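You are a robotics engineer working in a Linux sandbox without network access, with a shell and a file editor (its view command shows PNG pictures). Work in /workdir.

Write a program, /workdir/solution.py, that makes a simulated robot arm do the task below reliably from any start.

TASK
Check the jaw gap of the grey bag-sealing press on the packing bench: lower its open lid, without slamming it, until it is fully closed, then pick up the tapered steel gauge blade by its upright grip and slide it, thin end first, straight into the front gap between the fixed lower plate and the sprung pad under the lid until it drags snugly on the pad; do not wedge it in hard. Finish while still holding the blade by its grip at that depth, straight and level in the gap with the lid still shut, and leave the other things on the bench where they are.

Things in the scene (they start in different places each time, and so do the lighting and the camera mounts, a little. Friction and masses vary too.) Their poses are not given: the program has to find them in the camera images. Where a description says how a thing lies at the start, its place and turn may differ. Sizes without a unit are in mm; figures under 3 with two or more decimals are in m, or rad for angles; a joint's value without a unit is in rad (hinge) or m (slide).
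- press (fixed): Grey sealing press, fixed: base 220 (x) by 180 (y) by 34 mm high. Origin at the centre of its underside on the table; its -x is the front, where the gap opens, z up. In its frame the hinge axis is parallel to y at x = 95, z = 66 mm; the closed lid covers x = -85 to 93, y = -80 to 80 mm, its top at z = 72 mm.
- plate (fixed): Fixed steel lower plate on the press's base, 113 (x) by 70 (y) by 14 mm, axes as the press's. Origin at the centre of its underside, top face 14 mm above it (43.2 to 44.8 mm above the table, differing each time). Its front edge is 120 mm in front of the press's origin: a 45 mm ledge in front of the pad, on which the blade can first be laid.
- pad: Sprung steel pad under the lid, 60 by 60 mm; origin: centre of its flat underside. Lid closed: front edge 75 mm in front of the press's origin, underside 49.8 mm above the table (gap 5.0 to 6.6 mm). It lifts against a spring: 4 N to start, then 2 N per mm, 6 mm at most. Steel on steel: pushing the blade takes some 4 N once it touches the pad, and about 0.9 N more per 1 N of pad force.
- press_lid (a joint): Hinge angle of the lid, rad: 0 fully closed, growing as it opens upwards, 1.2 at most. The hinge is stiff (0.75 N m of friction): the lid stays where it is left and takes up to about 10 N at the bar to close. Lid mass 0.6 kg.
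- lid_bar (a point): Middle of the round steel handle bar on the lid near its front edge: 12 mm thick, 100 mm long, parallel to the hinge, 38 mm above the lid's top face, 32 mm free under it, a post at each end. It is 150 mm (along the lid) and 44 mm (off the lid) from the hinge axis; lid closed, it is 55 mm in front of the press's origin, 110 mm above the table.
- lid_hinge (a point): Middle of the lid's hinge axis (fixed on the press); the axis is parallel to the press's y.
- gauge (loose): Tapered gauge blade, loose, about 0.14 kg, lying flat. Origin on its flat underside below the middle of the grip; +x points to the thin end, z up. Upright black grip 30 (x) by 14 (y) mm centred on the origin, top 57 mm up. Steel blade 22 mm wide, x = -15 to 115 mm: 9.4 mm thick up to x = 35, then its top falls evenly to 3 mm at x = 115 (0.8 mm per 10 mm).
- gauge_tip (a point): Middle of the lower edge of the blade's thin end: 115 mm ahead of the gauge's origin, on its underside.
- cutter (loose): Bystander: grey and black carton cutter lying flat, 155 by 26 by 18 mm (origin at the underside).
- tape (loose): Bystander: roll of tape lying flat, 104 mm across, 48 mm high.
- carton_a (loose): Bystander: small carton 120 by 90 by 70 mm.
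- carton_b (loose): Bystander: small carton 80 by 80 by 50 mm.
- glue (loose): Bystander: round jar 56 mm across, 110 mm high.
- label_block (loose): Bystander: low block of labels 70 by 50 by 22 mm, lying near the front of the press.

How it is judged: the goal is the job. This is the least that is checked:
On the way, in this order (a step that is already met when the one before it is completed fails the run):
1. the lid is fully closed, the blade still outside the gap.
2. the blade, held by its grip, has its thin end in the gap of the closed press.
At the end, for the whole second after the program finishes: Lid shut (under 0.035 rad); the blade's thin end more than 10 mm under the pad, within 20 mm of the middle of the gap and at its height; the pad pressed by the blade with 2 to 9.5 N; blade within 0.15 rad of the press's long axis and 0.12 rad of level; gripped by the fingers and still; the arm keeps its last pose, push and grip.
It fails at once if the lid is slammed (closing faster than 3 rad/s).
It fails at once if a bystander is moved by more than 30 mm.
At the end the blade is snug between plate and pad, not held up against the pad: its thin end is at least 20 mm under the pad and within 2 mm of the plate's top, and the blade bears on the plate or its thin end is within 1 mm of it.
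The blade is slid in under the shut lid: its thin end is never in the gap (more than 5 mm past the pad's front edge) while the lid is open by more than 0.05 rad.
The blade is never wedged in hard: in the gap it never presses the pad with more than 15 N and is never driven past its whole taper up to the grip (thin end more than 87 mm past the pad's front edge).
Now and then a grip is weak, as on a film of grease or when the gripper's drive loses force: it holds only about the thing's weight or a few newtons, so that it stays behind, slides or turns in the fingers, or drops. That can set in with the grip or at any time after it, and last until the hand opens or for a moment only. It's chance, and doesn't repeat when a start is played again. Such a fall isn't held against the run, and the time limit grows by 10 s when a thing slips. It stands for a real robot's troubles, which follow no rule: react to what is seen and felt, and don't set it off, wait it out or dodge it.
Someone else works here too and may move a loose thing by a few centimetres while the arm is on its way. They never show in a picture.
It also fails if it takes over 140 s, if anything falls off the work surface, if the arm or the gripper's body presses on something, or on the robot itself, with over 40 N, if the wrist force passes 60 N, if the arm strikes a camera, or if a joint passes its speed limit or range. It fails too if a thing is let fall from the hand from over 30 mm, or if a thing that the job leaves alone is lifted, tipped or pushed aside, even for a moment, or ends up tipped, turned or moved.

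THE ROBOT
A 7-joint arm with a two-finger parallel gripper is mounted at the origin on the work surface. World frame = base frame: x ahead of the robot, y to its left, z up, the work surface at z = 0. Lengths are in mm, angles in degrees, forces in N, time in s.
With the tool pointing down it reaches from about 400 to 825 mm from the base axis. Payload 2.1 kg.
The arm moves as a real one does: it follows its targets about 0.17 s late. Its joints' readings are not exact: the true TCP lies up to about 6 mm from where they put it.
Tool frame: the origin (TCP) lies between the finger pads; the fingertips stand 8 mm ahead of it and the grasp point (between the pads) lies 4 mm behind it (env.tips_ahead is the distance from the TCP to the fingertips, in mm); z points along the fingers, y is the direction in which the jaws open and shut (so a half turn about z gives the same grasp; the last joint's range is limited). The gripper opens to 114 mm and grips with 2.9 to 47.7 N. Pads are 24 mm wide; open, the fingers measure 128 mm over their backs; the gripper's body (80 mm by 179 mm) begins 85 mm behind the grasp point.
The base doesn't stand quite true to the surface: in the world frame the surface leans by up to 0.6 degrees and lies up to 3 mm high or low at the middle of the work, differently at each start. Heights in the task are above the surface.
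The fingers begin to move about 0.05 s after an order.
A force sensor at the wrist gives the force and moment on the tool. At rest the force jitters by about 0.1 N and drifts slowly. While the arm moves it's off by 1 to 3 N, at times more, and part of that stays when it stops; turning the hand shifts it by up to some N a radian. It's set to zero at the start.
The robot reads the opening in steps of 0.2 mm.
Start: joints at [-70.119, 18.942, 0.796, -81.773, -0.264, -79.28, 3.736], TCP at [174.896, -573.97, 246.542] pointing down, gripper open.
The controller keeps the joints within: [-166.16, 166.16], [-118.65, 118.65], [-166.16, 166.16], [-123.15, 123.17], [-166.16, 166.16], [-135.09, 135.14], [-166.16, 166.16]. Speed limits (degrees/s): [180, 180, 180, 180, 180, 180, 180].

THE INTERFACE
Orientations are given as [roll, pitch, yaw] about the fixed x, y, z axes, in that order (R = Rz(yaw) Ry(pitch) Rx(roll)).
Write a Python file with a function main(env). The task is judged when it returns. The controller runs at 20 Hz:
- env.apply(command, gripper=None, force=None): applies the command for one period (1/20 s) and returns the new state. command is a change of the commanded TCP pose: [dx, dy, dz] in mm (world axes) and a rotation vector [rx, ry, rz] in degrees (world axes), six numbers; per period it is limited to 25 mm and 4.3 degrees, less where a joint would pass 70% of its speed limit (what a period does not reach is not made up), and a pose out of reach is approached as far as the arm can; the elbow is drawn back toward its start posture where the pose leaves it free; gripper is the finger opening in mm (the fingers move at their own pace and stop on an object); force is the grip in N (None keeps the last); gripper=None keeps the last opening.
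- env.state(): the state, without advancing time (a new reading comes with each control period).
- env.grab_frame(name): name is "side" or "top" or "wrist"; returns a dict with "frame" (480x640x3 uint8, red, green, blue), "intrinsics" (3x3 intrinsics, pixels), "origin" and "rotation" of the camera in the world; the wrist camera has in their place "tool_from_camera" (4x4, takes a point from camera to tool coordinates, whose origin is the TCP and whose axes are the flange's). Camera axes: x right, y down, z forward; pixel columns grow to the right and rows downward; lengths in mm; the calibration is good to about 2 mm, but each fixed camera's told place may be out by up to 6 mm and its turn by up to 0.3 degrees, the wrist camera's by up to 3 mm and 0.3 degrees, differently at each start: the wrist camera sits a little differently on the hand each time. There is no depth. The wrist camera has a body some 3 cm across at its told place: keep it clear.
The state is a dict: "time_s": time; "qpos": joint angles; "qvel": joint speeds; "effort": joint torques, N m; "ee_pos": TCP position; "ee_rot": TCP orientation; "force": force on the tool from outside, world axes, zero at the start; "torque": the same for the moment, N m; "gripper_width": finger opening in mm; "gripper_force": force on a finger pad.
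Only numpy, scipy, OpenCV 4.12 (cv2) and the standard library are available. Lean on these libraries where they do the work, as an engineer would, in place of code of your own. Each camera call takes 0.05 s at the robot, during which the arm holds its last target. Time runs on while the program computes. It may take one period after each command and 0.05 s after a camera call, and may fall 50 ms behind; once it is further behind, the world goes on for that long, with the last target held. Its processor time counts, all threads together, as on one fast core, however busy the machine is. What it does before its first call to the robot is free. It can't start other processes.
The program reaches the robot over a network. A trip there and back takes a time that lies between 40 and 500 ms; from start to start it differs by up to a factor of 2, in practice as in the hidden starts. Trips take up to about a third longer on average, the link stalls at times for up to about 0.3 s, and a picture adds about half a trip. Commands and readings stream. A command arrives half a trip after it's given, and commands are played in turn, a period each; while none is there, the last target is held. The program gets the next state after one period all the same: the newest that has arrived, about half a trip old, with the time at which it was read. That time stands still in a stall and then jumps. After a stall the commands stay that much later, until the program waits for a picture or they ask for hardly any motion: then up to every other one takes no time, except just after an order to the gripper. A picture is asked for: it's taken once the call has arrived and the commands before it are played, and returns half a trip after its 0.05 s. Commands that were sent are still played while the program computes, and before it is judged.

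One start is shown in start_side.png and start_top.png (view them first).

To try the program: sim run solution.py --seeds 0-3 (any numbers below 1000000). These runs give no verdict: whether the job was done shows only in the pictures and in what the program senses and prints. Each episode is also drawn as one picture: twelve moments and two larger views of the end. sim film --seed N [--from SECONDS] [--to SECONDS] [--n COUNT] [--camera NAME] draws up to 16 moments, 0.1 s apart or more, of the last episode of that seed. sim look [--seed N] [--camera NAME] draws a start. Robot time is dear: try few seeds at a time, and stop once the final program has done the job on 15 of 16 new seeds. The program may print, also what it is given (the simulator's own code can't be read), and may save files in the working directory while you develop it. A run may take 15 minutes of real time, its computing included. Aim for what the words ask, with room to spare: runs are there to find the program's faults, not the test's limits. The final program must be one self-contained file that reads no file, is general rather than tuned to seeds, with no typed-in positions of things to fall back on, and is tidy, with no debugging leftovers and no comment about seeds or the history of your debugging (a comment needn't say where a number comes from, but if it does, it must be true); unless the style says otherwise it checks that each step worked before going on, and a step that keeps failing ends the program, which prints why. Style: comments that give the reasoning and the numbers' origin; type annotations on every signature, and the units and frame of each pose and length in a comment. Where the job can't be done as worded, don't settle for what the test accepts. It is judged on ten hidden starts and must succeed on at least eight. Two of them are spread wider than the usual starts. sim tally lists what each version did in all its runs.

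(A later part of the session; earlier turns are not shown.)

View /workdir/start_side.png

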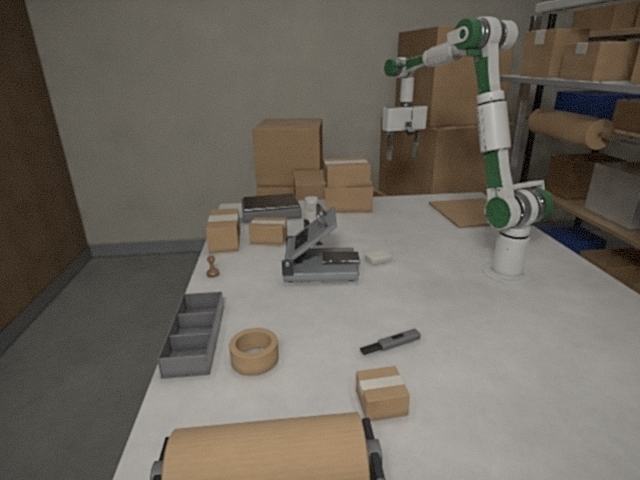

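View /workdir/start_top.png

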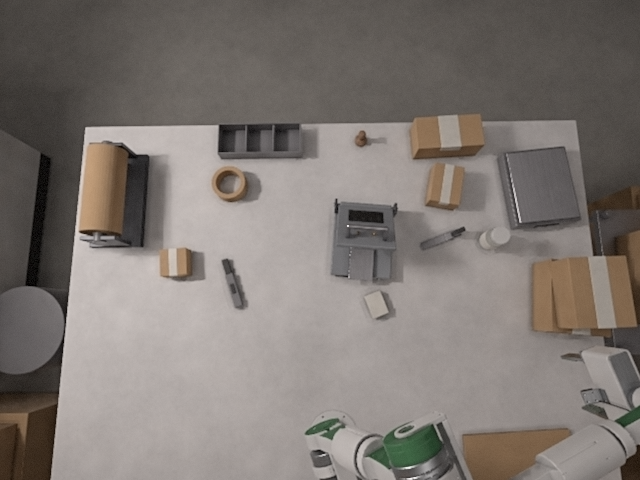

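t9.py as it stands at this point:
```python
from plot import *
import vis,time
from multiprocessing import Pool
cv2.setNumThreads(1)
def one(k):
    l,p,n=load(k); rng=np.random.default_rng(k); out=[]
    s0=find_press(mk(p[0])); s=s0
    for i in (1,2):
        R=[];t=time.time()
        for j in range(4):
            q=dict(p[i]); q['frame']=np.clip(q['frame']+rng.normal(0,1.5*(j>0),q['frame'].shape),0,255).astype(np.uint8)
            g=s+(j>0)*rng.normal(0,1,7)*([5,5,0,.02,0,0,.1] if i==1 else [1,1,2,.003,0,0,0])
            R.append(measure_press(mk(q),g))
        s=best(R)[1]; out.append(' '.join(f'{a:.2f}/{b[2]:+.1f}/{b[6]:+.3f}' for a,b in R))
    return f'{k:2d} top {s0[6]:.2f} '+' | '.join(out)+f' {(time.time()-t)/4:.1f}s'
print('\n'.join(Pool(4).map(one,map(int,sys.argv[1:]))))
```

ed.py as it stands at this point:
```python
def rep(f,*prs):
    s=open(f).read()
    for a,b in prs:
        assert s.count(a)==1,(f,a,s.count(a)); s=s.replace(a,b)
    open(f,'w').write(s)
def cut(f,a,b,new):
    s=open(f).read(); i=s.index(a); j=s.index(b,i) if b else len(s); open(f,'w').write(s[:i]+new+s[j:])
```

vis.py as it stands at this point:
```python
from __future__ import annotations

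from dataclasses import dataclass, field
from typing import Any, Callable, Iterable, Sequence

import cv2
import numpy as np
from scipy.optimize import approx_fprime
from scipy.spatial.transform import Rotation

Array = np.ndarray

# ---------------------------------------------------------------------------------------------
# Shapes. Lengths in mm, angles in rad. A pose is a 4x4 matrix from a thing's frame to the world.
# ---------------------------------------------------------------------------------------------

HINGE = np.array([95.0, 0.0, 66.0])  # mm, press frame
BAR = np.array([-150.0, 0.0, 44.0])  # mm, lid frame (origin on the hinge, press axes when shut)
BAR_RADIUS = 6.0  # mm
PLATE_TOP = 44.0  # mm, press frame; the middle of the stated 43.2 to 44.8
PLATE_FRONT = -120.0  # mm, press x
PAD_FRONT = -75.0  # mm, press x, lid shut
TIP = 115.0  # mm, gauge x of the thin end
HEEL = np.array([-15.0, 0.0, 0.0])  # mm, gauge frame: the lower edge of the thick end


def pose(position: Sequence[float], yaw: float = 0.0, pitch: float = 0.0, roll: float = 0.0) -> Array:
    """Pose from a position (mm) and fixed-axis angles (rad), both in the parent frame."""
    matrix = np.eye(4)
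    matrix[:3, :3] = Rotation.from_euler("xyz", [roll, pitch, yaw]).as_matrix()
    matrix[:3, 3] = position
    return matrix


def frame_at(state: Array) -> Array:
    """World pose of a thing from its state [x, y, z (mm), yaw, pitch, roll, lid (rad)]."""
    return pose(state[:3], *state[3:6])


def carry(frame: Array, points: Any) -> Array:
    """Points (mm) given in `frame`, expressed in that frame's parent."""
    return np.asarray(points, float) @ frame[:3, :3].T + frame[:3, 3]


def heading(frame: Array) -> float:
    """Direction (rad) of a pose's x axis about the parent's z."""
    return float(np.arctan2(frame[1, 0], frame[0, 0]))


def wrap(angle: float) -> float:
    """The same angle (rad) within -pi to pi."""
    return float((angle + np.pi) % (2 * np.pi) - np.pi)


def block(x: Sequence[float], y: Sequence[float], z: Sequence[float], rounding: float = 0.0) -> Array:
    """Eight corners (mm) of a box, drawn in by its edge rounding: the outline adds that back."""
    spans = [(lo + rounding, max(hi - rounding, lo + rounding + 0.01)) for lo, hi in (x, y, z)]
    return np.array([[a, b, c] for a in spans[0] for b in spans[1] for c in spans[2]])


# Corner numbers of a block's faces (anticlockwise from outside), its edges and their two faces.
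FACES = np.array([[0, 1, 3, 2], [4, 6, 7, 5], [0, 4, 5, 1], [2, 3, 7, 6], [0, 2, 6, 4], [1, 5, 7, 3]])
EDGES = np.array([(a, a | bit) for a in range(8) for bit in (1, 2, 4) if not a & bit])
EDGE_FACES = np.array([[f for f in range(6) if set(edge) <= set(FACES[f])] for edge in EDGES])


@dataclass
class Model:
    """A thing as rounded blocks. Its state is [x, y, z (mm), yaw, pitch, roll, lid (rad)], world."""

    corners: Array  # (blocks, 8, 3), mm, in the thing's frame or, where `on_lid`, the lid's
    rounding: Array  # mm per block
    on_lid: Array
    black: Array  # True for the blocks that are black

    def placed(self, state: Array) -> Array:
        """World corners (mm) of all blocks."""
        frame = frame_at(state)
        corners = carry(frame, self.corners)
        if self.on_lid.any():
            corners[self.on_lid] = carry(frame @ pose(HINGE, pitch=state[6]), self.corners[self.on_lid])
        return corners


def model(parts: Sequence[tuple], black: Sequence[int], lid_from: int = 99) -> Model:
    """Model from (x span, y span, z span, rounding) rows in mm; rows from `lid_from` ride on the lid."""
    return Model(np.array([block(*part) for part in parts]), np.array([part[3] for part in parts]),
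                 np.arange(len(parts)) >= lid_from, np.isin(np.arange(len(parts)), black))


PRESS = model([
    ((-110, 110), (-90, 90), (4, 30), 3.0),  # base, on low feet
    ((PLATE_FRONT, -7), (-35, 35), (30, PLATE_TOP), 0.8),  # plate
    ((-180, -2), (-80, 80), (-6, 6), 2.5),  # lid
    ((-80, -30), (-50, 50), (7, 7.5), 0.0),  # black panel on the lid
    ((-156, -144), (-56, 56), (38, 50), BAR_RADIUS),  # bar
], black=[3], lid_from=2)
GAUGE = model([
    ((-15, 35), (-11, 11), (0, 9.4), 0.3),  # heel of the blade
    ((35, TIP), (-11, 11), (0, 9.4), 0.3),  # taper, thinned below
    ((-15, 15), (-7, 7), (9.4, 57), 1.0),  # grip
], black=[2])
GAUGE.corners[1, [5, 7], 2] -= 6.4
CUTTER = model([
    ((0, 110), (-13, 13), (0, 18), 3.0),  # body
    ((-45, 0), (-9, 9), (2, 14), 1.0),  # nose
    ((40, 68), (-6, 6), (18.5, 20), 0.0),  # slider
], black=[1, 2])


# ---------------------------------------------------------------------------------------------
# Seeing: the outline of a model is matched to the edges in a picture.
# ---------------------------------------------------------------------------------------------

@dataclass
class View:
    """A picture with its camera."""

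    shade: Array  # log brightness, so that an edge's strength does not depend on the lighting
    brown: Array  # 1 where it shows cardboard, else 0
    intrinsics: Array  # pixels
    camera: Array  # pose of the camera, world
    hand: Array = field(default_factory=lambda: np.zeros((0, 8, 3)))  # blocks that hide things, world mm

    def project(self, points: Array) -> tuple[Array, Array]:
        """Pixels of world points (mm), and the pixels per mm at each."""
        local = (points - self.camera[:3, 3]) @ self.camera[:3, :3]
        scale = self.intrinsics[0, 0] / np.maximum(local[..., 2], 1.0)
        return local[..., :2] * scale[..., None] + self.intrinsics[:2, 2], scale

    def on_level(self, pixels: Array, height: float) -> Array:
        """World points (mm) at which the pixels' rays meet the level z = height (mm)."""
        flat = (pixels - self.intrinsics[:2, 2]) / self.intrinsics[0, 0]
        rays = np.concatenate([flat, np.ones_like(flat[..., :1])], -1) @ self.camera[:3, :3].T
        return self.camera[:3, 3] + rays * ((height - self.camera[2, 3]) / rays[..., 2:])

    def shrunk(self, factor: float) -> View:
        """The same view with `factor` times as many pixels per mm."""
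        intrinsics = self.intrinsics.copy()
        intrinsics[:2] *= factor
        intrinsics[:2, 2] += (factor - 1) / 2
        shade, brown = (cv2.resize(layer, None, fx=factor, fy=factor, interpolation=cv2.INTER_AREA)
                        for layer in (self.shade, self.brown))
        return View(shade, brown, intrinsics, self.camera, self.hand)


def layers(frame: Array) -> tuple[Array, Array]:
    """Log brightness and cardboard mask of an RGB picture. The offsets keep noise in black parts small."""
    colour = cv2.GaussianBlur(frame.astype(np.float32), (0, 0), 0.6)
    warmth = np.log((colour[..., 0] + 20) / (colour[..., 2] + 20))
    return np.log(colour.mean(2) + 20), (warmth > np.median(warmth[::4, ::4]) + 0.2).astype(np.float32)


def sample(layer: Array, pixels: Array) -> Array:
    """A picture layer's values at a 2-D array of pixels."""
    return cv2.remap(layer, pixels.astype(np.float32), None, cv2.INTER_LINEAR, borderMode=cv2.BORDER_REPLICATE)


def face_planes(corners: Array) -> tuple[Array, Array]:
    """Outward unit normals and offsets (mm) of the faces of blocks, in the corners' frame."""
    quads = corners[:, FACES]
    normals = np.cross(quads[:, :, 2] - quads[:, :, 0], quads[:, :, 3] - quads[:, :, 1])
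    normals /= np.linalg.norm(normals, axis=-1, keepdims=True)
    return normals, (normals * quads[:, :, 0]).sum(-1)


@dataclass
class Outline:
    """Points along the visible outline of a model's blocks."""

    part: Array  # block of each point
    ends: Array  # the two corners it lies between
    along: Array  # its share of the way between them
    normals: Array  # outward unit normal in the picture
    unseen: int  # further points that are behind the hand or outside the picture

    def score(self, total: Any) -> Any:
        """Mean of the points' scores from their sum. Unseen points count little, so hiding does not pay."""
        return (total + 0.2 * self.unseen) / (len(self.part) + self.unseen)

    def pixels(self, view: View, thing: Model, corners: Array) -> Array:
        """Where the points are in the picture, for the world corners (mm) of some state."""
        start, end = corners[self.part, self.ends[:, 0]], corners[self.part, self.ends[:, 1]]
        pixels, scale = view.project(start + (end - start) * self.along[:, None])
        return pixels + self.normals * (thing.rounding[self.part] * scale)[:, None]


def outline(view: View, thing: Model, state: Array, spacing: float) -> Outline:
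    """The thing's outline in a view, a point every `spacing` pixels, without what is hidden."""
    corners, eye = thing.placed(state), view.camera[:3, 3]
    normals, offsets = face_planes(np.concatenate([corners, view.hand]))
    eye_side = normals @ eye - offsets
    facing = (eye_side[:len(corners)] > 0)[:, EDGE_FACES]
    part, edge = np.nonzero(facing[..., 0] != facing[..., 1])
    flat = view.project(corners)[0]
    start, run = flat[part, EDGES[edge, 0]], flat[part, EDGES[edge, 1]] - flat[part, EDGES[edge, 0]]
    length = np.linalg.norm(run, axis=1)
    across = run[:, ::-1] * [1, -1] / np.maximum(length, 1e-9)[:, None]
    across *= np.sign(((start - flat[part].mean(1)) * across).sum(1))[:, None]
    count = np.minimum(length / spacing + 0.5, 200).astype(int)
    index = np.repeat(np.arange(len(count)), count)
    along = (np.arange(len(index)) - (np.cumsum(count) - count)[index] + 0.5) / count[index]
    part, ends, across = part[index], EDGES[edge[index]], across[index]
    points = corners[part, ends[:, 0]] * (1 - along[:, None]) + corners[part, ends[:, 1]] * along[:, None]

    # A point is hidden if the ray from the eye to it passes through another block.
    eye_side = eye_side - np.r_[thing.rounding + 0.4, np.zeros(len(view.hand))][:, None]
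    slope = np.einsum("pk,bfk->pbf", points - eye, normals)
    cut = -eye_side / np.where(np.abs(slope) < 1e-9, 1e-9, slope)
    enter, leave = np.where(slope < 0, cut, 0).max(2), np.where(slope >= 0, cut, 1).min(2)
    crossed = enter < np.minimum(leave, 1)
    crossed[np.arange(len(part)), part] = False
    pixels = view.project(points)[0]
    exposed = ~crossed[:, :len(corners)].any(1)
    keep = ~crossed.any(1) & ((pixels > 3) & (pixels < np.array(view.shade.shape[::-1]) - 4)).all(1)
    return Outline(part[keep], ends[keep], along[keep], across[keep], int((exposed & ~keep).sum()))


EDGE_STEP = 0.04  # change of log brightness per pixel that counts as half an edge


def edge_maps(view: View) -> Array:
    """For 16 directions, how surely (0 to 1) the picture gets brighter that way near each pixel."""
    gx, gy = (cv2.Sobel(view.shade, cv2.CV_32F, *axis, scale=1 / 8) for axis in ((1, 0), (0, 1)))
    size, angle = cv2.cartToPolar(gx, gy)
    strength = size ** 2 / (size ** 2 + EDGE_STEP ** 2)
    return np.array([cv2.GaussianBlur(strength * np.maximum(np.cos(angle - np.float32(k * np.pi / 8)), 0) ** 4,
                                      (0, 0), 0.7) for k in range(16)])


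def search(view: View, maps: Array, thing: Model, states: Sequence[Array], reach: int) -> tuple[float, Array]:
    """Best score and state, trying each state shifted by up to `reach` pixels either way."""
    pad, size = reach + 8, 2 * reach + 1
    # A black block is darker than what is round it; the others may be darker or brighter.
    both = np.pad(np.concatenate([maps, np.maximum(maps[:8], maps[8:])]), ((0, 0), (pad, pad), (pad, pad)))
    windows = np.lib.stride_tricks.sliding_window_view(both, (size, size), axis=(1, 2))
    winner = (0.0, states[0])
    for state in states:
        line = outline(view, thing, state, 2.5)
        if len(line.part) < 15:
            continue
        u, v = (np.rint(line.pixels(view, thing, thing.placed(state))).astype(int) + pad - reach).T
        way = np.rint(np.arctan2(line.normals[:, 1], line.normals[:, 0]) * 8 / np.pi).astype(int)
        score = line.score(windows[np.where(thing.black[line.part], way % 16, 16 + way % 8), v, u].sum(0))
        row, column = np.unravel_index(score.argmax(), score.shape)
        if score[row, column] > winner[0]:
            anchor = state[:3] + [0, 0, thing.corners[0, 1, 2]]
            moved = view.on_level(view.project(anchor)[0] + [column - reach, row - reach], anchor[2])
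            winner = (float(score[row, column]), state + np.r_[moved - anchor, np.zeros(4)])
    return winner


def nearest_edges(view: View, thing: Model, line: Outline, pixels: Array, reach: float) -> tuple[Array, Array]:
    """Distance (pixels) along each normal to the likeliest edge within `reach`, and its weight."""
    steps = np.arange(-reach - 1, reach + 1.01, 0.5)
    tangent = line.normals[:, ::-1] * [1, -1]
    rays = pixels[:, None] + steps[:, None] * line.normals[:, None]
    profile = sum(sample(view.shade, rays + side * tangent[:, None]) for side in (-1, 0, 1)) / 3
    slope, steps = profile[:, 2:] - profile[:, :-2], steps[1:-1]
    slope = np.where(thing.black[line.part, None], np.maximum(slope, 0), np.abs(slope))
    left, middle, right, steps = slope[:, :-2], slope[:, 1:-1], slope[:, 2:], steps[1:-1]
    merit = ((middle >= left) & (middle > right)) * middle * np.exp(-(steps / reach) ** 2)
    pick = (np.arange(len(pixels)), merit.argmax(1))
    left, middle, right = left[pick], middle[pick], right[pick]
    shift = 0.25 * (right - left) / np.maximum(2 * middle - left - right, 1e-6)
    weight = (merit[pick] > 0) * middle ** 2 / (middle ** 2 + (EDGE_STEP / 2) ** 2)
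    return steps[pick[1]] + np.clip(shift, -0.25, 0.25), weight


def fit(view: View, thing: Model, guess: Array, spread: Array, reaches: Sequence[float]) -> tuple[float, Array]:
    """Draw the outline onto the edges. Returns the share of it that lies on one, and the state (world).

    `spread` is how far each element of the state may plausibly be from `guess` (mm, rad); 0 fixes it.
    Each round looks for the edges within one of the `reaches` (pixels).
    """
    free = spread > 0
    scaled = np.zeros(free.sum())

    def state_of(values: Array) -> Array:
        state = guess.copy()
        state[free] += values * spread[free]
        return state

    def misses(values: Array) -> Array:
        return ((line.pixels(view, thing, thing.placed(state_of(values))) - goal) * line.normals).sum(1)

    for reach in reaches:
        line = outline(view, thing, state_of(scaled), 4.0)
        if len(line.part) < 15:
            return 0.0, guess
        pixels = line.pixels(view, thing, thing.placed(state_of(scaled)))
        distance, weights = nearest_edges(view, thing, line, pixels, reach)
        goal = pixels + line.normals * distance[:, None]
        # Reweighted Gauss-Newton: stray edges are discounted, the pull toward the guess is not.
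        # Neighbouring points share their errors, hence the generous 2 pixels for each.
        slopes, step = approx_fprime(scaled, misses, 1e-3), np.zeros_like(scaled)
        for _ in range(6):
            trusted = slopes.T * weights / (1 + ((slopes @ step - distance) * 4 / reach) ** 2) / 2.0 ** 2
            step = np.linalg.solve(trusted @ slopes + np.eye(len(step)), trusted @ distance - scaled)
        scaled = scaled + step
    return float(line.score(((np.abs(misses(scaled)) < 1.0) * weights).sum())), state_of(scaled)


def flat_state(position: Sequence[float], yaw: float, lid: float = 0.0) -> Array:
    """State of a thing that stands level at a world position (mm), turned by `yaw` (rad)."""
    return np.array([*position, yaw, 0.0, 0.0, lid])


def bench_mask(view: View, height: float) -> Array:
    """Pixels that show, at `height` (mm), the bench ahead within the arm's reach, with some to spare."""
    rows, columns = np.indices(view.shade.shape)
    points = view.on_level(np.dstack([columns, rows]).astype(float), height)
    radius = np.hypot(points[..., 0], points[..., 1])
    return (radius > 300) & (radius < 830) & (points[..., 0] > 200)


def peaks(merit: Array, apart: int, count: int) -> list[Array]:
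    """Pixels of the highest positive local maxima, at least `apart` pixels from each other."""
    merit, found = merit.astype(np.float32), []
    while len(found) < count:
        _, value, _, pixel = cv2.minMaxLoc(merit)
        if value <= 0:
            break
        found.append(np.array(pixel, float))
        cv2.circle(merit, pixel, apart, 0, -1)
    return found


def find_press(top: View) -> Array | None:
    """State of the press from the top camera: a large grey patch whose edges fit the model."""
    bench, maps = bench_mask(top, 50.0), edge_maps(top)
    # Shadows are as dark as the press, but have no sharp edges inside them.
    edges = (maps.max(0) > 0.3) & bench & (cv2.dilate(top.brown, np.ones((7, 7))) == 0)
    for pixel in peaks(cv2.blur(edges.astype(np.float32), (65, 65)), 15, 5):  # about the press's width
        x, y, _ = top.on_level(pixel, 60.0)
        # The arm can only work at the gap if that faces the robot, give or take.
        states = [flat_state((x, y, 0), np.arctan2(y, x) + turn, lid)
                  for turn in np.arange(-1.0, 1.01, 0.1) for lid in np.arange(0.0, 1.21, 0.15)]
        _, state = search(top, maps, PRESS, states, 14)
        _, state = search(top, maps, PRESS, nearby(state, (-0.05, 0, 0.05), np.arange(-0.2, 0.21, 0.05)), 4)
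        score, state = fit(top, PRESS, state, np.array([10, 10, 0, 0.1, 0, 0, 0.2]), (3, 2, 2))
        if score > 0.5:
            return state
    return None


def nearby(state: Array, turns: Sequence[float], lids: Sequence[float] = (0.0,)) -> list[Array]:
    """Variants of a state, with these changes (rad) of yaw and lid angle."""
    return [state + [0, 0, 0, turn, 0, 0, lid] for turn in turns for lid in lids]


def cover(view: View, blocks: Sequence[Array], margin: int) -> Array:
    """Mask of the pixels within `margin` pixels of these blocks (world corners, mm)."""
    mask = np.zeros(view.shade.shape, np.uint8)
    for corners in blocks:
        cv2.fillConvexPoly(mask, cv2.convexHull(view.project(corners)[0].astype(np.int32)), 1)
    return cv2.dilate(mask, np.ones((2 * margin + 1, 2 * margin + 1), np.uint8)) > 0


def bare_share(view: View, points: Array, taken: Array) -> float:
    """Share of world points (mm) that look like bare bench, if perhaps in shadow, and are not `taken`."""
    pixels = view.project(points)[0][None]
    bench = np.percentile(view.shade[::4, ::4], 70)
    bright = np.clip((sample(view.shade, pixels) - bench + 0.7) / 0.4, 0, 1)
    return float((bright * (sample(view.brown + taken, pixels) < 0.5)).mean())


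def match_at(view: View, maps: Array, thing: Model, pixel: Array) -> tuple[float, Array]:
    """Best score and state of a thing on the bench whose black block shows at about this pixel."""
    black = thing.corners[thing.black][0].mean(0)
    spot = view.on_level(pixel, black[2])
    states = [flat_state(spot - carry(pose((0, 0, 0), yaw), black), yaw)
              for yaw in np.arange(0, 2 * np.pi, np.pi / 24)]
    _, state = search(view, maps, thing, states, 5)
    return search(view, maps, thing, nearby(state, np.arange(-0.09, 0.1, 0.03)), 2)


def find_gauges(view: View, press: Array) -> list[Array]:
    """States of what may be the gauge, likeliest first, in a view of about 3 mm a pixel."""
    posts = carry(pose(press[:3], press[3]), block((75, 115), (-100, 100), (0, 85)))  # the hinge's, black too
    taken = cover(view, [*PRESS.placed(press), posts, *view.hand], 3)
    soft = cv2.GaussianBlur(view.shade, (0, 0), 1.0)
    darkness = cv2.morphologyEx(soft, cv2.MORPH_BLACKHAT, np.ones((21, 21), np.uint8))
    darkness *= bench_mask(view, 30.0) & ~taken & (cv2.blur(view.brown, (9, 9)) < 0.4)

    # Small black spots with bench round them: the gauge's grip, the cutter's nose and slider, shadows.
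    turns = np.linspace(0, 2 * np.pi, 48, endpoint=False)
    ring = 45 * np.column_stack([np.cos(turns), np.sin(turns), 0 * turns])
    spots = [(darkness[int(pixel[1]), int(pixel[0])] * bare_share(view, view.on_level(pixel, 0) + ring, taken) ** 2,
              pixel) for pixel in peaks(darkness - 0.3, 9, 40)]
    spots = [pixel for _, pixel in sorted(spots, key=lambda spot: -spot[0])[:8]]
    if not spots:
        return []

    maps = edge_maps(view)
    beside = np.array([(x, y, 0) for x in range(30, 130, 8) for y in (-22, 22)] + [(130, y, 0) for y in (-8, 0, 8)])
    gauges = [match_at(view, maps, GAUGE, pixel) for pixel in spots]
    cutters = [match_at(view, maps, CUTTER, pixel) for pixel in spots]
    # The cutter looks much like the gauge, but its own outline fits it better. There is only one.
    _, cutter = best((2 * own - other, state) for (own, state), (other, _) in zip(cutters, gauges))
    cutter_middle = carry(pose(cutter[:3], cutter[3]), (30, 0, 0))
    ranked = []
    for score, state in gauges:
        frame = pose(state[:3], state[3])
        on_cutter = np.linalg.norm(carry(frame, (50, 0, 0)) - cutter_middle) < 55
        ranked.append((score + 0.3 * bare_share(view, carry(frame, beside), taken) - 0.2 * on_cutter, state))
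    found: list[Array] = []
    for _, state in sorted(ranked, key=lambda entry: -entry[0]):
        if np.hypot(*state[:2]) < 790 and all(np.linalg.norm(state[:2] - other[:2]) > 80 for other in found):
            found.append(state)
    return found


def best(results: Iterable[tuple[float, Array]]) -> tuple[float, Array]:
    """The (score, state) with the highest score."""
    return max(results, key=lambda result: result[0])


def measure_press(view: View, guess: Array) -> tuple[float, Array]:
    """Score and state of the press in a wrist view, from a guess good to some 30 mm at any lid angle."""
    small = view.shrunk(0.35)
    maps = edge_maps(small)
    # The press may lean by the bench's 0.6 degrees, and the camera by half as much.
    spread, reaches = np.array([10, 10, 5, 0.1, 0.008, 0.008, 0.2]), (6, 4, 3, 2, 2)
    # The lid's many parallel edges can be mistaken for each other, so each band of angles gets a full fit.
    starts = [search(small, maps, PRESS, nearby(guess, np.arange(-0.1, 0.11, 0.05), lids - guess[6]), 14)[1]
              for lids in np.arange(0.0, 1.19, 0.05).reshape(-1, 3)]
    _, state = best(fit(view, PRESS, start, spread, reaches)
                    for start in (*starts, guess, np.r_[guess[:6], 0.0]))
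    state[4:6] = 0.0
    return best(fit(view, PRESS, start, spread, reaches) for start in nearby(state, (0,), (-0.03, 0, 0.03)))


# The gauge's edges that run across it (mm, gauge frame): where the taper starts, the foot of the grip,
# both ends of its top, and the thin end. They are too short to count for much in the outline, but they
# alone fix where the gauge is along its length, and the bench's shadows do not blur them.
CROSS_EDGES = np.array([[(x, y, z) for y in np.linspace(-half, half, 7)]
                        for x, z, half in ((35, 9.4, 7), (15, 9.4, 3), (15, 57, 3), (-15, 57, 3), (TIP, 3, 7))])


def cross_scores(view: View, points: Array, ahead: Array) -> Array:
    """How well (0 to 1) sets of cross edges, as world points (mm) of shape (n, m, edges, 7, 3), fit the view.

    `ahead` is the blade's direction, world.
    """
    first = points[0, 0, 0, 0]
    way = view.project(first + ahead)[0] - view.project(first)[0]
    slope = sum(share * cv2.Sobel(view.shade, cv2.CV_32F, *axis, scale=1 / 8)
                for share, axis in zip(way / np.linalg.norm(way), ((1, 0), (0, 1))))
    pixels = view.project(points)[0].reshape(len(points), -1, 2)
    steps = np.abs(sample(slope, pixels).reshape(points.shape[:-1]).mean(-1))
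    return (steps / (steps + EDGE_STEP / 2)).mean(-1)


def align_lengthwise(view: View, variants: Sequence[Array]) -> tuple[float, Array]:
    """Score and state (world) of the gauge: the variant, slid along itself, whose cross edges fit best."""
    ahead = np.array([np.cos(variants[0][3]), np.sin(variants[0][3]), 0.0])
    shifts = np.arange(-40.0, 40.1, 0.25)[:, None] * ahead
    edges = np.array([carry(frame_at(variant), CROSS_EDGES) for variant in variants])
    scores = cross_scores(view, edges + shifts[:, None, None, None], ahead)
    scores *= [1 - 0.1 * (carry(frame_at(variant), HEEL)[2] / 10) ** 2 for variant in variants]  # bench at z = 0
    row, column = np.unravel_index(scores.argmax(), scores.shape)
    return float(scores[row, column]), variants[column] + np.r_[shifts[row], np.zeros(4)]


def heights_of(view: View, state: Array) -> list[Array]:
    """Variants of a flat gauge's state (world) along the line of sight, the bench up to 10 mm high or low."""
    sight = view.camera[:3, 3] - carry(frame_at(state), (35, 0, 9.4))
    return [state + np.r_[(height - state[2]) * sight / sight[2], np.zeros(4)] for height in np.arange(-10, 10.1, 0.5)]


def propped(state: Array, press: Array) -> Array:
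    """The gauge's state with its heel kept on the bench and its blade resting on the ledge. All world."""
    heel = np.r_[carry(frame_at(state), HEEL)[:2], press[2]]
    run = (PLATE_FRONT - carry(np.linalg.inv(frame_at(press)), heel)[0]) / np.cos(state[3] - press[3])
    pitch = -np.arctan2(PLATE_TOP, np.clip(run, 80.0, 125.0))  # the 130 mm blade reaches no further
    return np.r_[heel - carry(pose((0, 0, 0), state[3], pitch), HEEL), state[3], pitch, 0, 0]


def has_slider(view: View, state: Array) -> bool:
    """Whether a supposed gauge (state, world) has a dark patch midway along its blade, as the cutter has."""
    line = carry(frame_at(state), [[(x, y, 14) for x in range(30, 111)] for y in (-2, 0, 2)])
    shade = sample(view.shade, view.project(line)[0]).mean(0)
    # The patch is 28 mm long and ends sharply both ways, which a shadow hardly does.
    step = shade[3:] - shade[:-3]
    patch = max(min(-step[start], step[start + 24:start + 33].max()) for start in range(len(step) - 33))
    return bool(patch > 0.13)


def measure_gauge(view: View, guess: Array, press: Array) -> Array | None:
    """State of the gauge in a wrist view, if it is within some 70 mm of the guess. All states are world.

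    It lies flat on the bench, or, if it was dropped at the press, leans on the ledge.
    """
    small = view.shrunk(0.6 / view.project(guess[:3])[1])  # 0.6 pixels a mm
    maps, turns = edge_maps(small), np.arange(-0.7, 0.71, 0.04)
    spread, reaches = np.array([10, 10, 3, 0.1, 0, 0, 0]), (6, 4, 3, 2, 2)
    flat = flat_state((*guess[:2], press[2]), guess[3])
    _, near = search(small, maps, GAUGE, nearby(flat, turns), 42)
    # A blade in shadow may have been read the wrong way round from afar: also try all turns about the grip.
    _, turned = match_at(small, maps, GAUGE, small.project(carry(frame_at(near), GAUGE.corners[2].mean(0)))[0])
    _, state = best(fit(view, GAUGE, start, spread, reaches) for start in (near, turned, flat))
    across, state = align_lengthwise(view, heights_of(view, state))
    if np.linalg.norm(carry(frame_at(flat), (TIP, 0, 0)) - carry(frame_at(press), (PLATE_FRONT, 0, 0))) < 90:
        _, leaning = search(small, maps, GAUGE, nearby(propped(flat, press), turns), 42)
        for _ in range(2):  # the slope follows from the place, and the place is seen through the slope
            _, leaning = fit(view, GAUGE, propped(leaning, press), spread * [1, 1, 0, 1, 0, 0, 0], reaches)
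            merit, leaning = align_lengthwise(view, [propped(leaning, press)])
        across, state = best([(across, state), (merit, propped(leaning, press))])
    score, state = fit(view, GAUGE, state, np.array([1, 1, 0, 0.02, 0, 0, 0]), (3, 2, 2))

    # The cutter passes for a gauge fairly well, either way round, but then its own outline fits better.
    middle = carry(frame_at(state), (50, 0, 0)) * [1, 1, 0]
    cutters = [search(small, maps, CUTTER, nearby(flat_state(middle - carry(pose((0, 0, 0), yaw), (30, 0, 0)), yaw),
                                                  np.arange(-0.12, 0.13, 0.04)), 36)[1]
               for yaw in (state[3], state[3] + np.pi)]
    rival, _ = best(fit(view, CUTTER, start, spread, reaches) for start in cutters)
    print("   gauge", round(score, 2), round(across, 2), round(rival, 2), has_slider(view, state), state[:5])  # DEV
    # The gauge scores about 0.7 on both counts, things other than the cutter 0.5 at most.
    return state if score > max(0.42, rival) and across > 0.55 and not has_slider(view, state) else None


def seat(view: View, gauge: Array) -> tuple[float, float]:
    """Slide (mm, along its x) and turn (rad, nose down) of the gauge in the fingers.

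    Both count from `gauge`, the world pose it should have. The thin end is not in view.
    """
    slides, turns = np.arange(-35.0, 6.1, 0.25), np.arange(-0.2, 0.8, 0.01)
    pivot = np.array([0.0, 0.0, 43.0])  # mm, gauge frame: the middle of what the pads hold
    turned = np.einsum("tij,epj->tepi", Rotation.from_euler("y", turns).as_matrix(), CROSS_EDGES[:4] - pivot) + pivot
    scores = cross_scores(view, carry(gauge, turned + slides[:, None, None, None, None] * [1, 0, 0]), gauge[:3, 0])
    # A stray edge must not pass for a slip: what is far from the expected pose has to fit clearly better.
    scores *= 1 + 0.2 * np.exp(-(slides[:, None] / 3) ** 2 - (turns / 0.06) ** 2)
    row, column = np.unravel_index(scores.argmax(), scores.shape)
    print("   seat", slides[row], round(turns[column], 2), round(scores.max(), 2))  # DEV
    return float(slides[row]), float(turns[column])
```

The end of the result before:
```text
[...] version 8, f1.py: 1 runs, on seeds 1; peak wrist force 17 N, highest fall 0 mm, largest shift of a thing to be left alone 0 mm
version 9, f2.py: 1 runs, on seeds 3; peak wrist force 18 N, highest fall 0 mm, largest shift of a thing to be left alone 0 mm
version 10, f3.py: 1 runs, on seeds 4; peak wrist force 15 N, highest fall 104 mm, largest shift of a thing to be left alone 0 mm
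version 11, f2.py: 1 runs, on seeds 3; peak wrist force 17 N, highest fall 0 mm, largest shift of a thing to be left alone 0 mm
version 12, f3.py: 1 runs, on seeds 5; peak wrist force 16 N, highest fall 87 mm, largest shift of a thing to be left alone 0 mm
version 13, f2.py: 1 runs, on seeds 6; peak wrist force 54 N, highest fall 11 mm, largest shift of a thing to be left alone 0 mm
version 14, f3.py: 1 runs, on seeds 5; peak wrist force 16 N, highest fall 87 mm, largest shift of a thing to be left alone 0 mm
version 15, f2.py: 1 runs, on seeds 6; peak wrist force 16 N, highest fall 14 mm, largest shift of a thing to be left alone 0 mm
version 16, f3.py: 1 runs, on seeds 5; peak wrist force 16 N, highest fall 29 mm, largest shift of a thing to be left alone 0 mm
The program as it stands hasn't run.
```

```bash
cd /workdir && grep -n "def misses" vis.py; sed -n '/^def fit/,/^def find_press/p' vis.py; sed -n '/def shut_lid/,/def grip/p' job.py; cat plot.py
```

```bash
cd /workdir && export OMP_NUM_THREADS=1; python t9.py 0 1 2 3 5 6 8 10 11 12 14 15 17 18; nproc
```

```text
284:    def misses(values: Array) -> Array:
def fit(view: View, thing: Model, guess: Array, spread: Array, reaches: Sequence[float]) -> tuple[float, Array]:
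    """Draw the outline onto the edges. Returns the share of it that lies on one, and the state (world).

    `spread` is how far each element of the state may plausibly be from `guess` (mm, rad); 0 fixes it.
    Each round looks for the edges within one of the `reaches` (pixels).
    """
    free = spread > 0
    scaled = np.zeros(free.sum())

    def state_of(values: Array) -> Array:
        state = guess.copy()
        state[free] += values * spread[free]
        return state

    def misses(values: Array) -> Array:
        return ((line.pixels(view, thing, thing.placed(state_of(values))) - goal) * line.normals).sum(1)

    for reach in reaches:
        line = outline(view, thing, state_of(scaled), 4.0)
        if len(line.part) < 15:
            return 0.0, guess
        pixels = line.pixels(view, thing, thing.placed(state_of(scaled)))
        distance, weights = nearest_edges(view, thing, line, pixels, reach)
        goal = pixels + line.normals * distance[:, None]
        # Reweighted Gauss-Newton: stray edges are discounted, the pull toward the guess is not.
        # Neighbouring points share their errors, hence the generous 2 pixels for each.
        slopes, step = approx_fprime(scaled, misses, 1e-3), np.zeros_like(scaled)
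        for _ in range(6):
            trusted = slopes.T * weights / (1 + ((slopes @ step - distance) * 4 / reach) ** 2) / 2.0 ** 2
            step = np.linalg.solve(trusted @ slopes + np.eye(len(step)), trusted @ distance - scaled)
        scaled = scaled + step
    return float(line.score(((np.abs(misses(scaled)) < 1.0) * weights).sum())), state_of(scaled)


def flat_state(position: Sequence[float], yaw: float, lid: float = 0.0) -> Array:
    """State of a thing that stands level at a world position (mm), turned by `yaw` (rad)."""
    return np.array([*position, yaw, 0.0, 0.0, lid])


def bench_mask(view: View, height: float) -> Array:
    """Pixels that show, at `height` (mm), the bench ahead within the arm's reach, with some to spare."""
    rows, columns = np.indices(view.shade.shape)
    points = view.on_level(np.dstack([columns, rows]).astype(float), height)
    radius = np.hypot(points[..., 0], points[..., 1])
    return (radius > 300) & (radius < 830) & (points[..., 0] > 200)


def peaks(merit: Array, apart: int, count: int) -> list[Array]:
    """Pixels of the highest positive local maxima, at least `apart` pixels from each other."""
    merit, found = merit.astype(np.float32), []
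    while len(found) < count:
        _, value, _, pixel = cv2.minMaxLoc(merit)
        if value <= 0:
            break
        found.append(np.array(pixel, float))
        cv2.circle(merit, pixel, apart, 0, -1)
    return found


def find_press(top: View) -> Array | None:
    def shut_lid(self) -> None:
        """Push the lid shut, and see that it is."""
        for _ in range(3):
            self.arm.step(self.arm.hand, 0.0, GRIP_FORCE)
            stopped = self.push_lid()
            self.arm.step(self.arm.hand, 70.0)  # out of the camera's way
            self.look_at_press(250.0)
            if stopped and self.press[6] < 0.06:  # the camera reads a shut lid to about 0.03 rad
                return
        raise Failure("the lid does not shut")

    def push_lid(self) -> bool:
        """Bring the bar down its arc with the shut fingers. Returns whether the lid was felt to stop.

        They only push, so an error in the arc can't strain the hinge as a grip on the bar would. They
        also run a little ahead along the bar's surface, so that friction helps and can't jam the lid.
        """
        arm = self.arm

        def by_bar(lid: float, behind: float, above: float) -> Array:
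            """Hand pose with the fingertips' middle so far (mm) from the bar, at a lid angle (rad)."""
            bar = carry(pose(HINGE, pitch=lid), BAR)
            return self.at_press(bar + [behind, 0, above + self.tips])

        # A steep lid's bar moves toward the robot rather than down: draw it with the fingers' side.
        start, turn, side = self.press[6], min(self.press[6], 0.45), FINGER_HALF + BAR_RADIUS
        if start > turn + 0.05:
            arm.move(by_bar(start, side + 14, 30))
            arm.move(by_bar(start, side + 12, -7), 100.0)
            arm.move(by_bar(start, side + 2, -7), 40.0)
            arm.follow(lambda share: by_bar(start + (turn - start) * share, side + 2 - 2 * share, -7 - 6 * share),
                       (start - turn) / LID_RATE)
            arm.move(by_bar(turn, side + 8, -8), 60.0)
            arm.move(by_bar(turn, side + 8, 18), 100.0)
        else:
            turn = start
            arm.move(by_bar(turn + 0.09, 3, 30))
        # Then press on its top, down to 10 mm short of where the camera puts the stop.
        arm.move(by_bar(turn + 0.09, 3, BAR_RADIUS), 100.0)
        free = arm.force[2]
        arm.follow(lambda share: by_bar((turn + 0.09) * (1 - share) + 0.07 * share, 3 - 5 * share, BAR_RADIUS),
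                   (turn + 0.02) / LID_RATE)
        # Creep at 3 mm/s until the push is more than the hinge's friction can explain.
        lowest = by_bar(0.0, 0, BAR_RADIUS)[2] - 15.0
        while arm.force[2] - free < 11.0 and arm.hand[2] > lowest:
            arm.step(arm.hand - [0, 0, 3.0 * PERIOD, 0, 0])
        print("   stop", round(arm.tool[2, 3] - lowest - 15, 1), arm.force[2] - free)  # DEV
        stopped = arm.hand[2] > lowest
        arm.move(arm.hand + [0, 0, 30, 0, 0], 150.0, limit=50.0)
        return stopped

    def approach_gauge(self) -> Array:
        """Bring the open fingers to just above the gauge's grip, and return its state (world)."""
        arm = self.arm
        for _ in range(3):
            for lead in self.leads[:3]:
                gauge = self.close_in(lead)
                if gauge is not None:
                    self.leads = [gauge]
                    return gauge
            self.say("looking for the gauge from above again")
            arm.rise_to(max(arm.hand[2], self.aside[2]))
            arm.move(self.aside)
            arm.settle()
            self.leads = find_gauges(arm.look("top"), self.press)
        raise Failure("no gauge with its grip upright is to be seen")

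    def close_in(self, lead: Array) -> Array | None:
        """Come down over a supposed gauge (state, world), looking at each stop: someone may move it."""
        arm = self.arm
        if arm.hand[2] < LOOK_HEIGHT - 20:
            arm.rise_to(LOOK_HEIGHT)
        arm.step(arm.hand, 90.0)  # out of the camera's way
        arm.move(arm.facing(carry(pose(lead[:3], lead[3]), (20, 0, LOOK_HEIGHT)), lead[3]))
        arm.settle()
        gauge = measure_gauge(arm.look(), lead, self.press)
        arm.step(arm.hand, GRIP_OPENING, GRIP_FORCE)
        for _ in range(3):
            if gauge is None:
                break
            hover = self.at_gauge(gauge, HOVER_HEIGHT)
            if np.linalg.norm(hover[:2] - arm.hand[:2]) > 12 or abs(hover[3] - arm.hand[3]) > 0.2:
                arm.rise_to(max(arm.hand[2], 135.0))  # move sideways only above the jar
                arm.move(np.r_[hover[:2], arm.hand[2], hover[3:]])
            arm.move(hover, 200.0)
            arm.settle()
            gauge = measure_gauge(arm.look(), gauge, self.press)
            if gauge is not None and np.linalg.norm(self.at_gauge(gauge, HOVER_HEIGHT)[:2] - hover[:2]) < 6:
                return gauge
        return None

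    def grip(self, gauge: Array) -> None:
from dbg import *
import sys
def load(k): return pickle.load(open(f'd/r{k}.pkl','rb'))
def plot(k,t0,t1,out='m2.png'):
    l,p,n=load(k); tt=np.array([s['time_s'] for s in l]); idx=np.nonzero((tt>=t0)&(tt<=t1))[0]; L=[l[i] for i in idx]; t=tt[idx]
    F=[];Q=[]
    for s in L:
        y=np.radians(s['ee_rot'][2]);R=pose((0,0,0),y)[:3,:3];F.append(s['force']@R);Q.append(s['torque']@R*1000)
    F=np.array(F);Q=np.array(Q);P=np.array([s['ee_pos'] for s in L]);C=np.array([s['cum'][:3] for s in L]);C=C+(l[len(l)//3]['ee_pos']*0)
    off=np.median(np.array([s['ee_pos']-s['cum'][:3] for s in l]),0);C=C+off
    rows=[('F xyz',F),('M tip',np.c_[Q[:,1]+240*F[:,0]+109*F[:,2]]),('z,cmd',np.c_[P[:,2],C[:,2]]),('x along',np.c_[P@R[:,0],C@R[:,0]]),('pitch',np.array([[s['ee_rot'][1]] for s in L]))]
    W=1800;H=260;im=np.full((H*len(rows),W,3),255,np.uint8)
    for r,(name,A) in enumerate(rows):
        lo,hi=A.min(),A.max()+1e-6;st=10**np.floor(np.log10((hi-lo)/2));st*=2 if (hi-lo)/st>10 else 1
        Y=lambda v:(r*H+H-10-(v-lo)/(hi-lo)*(H-20))
        for g in np.arange(np.ceil(lo/st)*st,hi,st): cv2.line(im,(0,int(Y(g))),(W,int(Y(g))),(225,225,225));cv2.putText(im,f'{g:.4g}',(0,int(Y(g))),0,.4,(0,0,0))
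        for c in range(A.shape[1]): cv2.polylines(im,[np.c_[(t-t0)/(t1-t0)*W,Y(A[:,c])].astype(np.int32)],0,[(0,0,220),(0,160,0),(220,0,0)][c],1,cv2.LINE_AA)
        cv2.putText(im,name,(60,r*H+20),0,.6,(0,0,0));im[r*H]=0
    for g in range(int(t0)+1,int(t1)+1): x=int((g-t0)/(t1-t0)*(W-1));im[::4,x]=180;cv2.putText(im,str(g),(x,im.shape[0]-2),0,.4,(0,0,0))
    cv2.imwrite(out,im)
def pics(k,sel=None,out='m.png'):
    l,p,n=load(k); ims=[np.ascontiguousarray(q['frame'][...,::-1]) for q in p]
    for i,(im,q) in enumerate(zip(ims,p)): cv2.putText(im,f"{i} {q['st']['time_s']:.1f}",(5,470),0,.6,(0,255,255))
    if sel: ims=[ims[i] for i in sel]
    while len(ims)%3: ims.append(ims[0]*0)
    cv2.imwrite(out,np.vstack([np.hstack(ims[i:i+3]) for i in range(0,len(ims),3)]))
```

```text
 0 top 0.71 0.66/+1.3/+0.689 0.66/+1.5/+0.688 0.66/+1.4/+0.688 0.66/+1.4/+0.688 | 0.70/+2.9/+0.004 0.70/+3.0/+0.004 0.70/+2.9/+0.003 0.71/+2.9/+0.005 1.0s
 1 top 0.84 0.75/+1.5/+0.818 0.74/+1.5/+0.818 0.75/+1.5/+0.818 0.74/+1.5/+0.818 | 0.66/+1.8/-0.005 0.66/+1.7/-0.005 0.66/+1.8/-0.004 0.65/+1.7/-0.005 0.8s
 2 top 0.70 0.72/-2.0/+0.674 0.73/-2.2/+0.674 0.72/-2.0/+0.674 0.73/-2.2/+0.674 | 0.71/-1.5/+0.003 0.71/-1.5/+0.003 0.71/-1.5/+0.003 0.71/-1.5/+0.003 0.9s
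 3 top 0.73 0.68/-3.8/+0.687 0.56/+3.2/+0.613 0.68/-3.8/+0.686 0.68/-3.8/+0.687 | 0.56/-3.3/-0.014 0.57/-3.4/-0.014 0.57/-3.4/-0.011 0.57/-3.4/-0.015 0.9s
 5 top 0.58 0.65/-4.1/+0.555 0.65/-3.8/+0.554 0.65/-4.1/+0.555 0.65/-4.1/+0.555 | 0.64/-2.7/-0.010 0.64/-2.8/-0.010 0.64/-2.7/-0.011 0.64/-2.7/-0.010 0.9s
 6 top 0.80 0.73/+1.1/+0.802 0.74/+1.2/+0.801 0.74/+1.1/+0.802 0.74/+1.2/+0.801 | 0.68/+2.3/-0.022 0.68/+2.3/-0.022 0.68/+2.3/-0.022 0.69/+2.2/-0.022 0.8s
 8 top 0.68 0.77/-0.6/+0.676 0.77/-0.5/+0.676 0.60/+3.3/+0.647 0.77/-0.6/+0.677 | 0.65/+0.7/-0.002 0.66/+0.6/-0.001 0.65/+0.7/-0.002 0.65/+0.7/-0.002 0.8s
10 top 0.74 0.71/-1.2/+0.702 0.71/-1.2/+0.702 0.64/-0.1/+0.678 0.64/+0.0/+0.678 | 0.62/-1.5/+0.009 0.62/-1.4/+0.009 0.61/-0.9/-0.005 0.62/-1.4/+0.007 0.8s
11 top 0.74 0.76/-2.1/+0.744 0.75/-1.9/+0.743 0.76/-2.0/+0.744 0.75/-1.9/+0.743 | 0.69/-1.0/-0.001 0.70/-1.1/-0.001 0.69/-1.1/-0.001 0.69/-1.0/-0.001 1.1s
12 top 0.88 0.62/-3.0/+0.805 0.65/-7.9/+0.877 0.65/-5.3/+0.830 0.65/-5.4/+0.829 | 0.71/+0.7/-0.007 0.71/+0.6/-0.007 0.72/+0.6/-0.008 0.71/+0.7/-0.007 1.1s
14 top 0.42 0.74/-0.5/+0.517 0.73/-2.2/+0.503 0.75/-0.5/+0.516 0.61/+5.4/+0.412 | 0.62/-0.9/-0.018 0.62/-1.2/-0.017 0.59/-2.4/-0.015 0.62/-0.6/-0.017 1.0s
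15 top 0.76 0.71/+2.3/+0.735 0.71/+2.2/+0.736 0.71/+2.3/+0.736 0.71/+2.2/+0.736 | 0.68/+6.0/-0.017 0.67/+6.0/-0.017 0.68/+6.0/-0.017 0.67/+5.9/-0.016 1.0s
17 top 0.76 0.71/+2.1/+0.736 0.71/+2.4/+0.736 0.71/+2.3/+0.736 0.71/+2.1/+0.736 | 0.68/+6.2/-0.016 0.69/+6.1/-0.016 0.69/+6.1/-0.015 0.70/+6.0/-0.015 0.9s
18 top 0.42 0.58/+5.3/+0.409 0.59/+5.3/+0.410 0.59/+5.2/+0.410 0.75/-0.5/+0.517 | 0.59/-4.2/+0.001 0.60/-4.4/+0.002 0.59/-4.3/+0.001 0.61/-0.8/+0.001 0.8s
1
```

```bash
cd /workdir && export OMP_NUM_THREADS=1; cp vis.py vis_old.py; python - <<'E'
from ed import *
rep('vis.py',('''    state[4:6] = 0.0
    return best(fit(view, PRESS, start, spread, reaches) for start in nearby(state, (0,), (-0.03, 0, 0.03)))
''','''    # A fit may also lock onto a shadow, trading height against lid angle: start again round the winner.
    for _ in range(3):
        sight = view.camera[:3, 3] - carry(frame_at(state), (0, 0, 40))
        levels = [flat_state(state[:3] + (height - state[2]) * sight / sight[2], state[3], state[6])
                  for height in (-4.0, 0.0, 4.0)]
        rival, other = best(fit(view, PRESS, start, spread, reaches)
                            for level in levels for start in nearby(level, (0,), (-0.08, -0.03, 0, 0.03, 0.08)))
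        gain = rival - score
        score, state = best([(score, state), (rival, other)])
        if gain < 0.03:
            break
    return score, state
'''),('''    _, state = best(fit(view, PRESS, start, spread, reaches)
                    for start in (*starts, guess, np.r_[guess[:6], 0.0]))''','''    score, state = best(fit(view, PRESS, start, spread, reaches)
                        for start in (*starts, guess, np.r_[guess[:6], 0.0]))'''))
E
python t9.py 0 1 2 3 5 6 8 10 11 12 14 15 17 18
```

```text
 0 top 0.71 0.66/+1.3/+0.688 0.66/+1.6/+0.687 0.66/+1.5/+0.688 0.66/+1.3/+0.689 | 0.72/+3.0/+0.003 0.70/+3.0/+0.002 0.70/+3.0/+0.003 0.71/+2.8/+0.005 1.3s
 1 top 0.84 0.75/+1.6/+0.817 0.74/+1.4/+0.818 0.75/+1.5/+0.818 0.74/+1.4/+0.818 | 0.67/+2.0/-0.004 0.68/+1.9/-0.005 0.68/+1.9/-0.005 0.66/+1.7/-0.005 1.3s
 2 top 0.70 0.73/-1.8/+0.674 0.73/-2.3/+0.674 0.73/-1.8/+0.674 0.73/-1.8/+0.674 | 0.71/-1.4/+0.003 0.72/-1.3/+0.001 0.71/-1.5/+0.004 0.71/-1.4/+0.002 1.8s
 3 top 0.73 0.69/-3.4/+0.686 0.69/-3.4/+0.686 0.69/-3.4/+0.685 0.68/-3.5/+0.686 | 0.57/-3.2/-0.017 0.59/-3.1/-0.017 0.59/-3.4/-0.014 0.58/-3.2/-0.018 2.0s
 5 top 0.58 0.65/-3.8/+0.554 0.65/-3.6/+0.554 0.66/-3.7/+0.554 0.66/-3.8/+0.554 | 0.65/-2.8/-0.010 0.64/-2.8/-0.009 0.65/-2.6/-0.011 0.65/-2.7/-0.010 1.4s
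 6 top 0.80 0.73/+1.0/+0.802 0.74/+1.3/+0.801 0.73/+1.1/+0.802 0.74/+1.2/+0.801 | 0.69/+2.4/-0.023 0.69/+2.2/-0.022 0.69/+2.4/-0.024 0.70/+2.0/-0.021 1.3s
 8 top 0.68 0.77/-0.6/+0.677 0.77/-0.5/+0.676 0.77/-0.6/+0.677 0.77/-0.6/+0.677 | 0.66/+0.5/-0.001 0.67/+0.5/-0.000 0.67/+0.6/-0.002 0.66/+0.8/-0.003 1.4s
10 top 0.74 0.71/-1.1/+0.701 0.71/-1.1/+0.701 0.65/-0.3/+0.678 0.65/-0.5/+0.679 | 0.63/-1.6/+0.013 0.63/-1.5/+0.012 0.64/-1.6/+0.013 0.63/-1.5/+0.006 1.4s
11 top 0.74 0.76/-2.1/+0.744 0.75/-2.1/+0.744 0.76/-2.1/+0.744 0.75/-1.9/+0.743 | 0.70/-1.0/-0.002 0.71/-1.0/-0.002 0.69/-1.0/-0.002 0.70/-0.9/-0.002 1.7s
12 top 0.88 0.62/-3.2/+0.806 0.65/-5.2/+0.830 0.66/-8.2/+0.876 0.64/-8.2/+0.875 | 0.71/+0.6/-0.007 0.72/+0.8/-0.009 0.72/+0.7/-0.008 0.71/+0.6/-0.007 1.7s
14 top 0.42 0.74/-0.3/+0.516 0.74/-0.3/+0.516 0.75/-0.4/+0.516 0.76/-2.1/+0.504 | 0.67/-0.3/-0.002 0.68/-0.3/-0.002 0.67/-0.2/-0.003 0.68/-0.3/-0.002 1.9s
15 top 0.76 0.72/+2.2/+0.736 0.74/+2.9/+0.735 0.72/+2.2/+0.736 0.72/+2.8/+0.735 | 0.69/+5.3/-0.009 0.70/+5.4/-0.009 0.70/+5.3/-0.007 0.69/+5.3/-0.008 1.3s
17 top 0.76 0.72/+1.9/+0.737 0.71/+2.5/+0.735 0.71/+2.6/+0.735 0.71/+2.0/+0.737 | 0.71/+5.4/-0.009 0.71/+5.3/-0.008 0.71/+5.4/-0.009 0.72/+5.4/-0.009 1.3s
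18 top 0.42 0.74/-0.3/+0.517 0.75/-1.9/+0.504 0.74/-0.3/+0.517 0.75/-0.4/+0.517 | 0.64/-0.4/+0.001 0.65/-0.3/+0.000 0.65/-0.3/-0.000 0.65/-0.3/-0.000 1.7s
```

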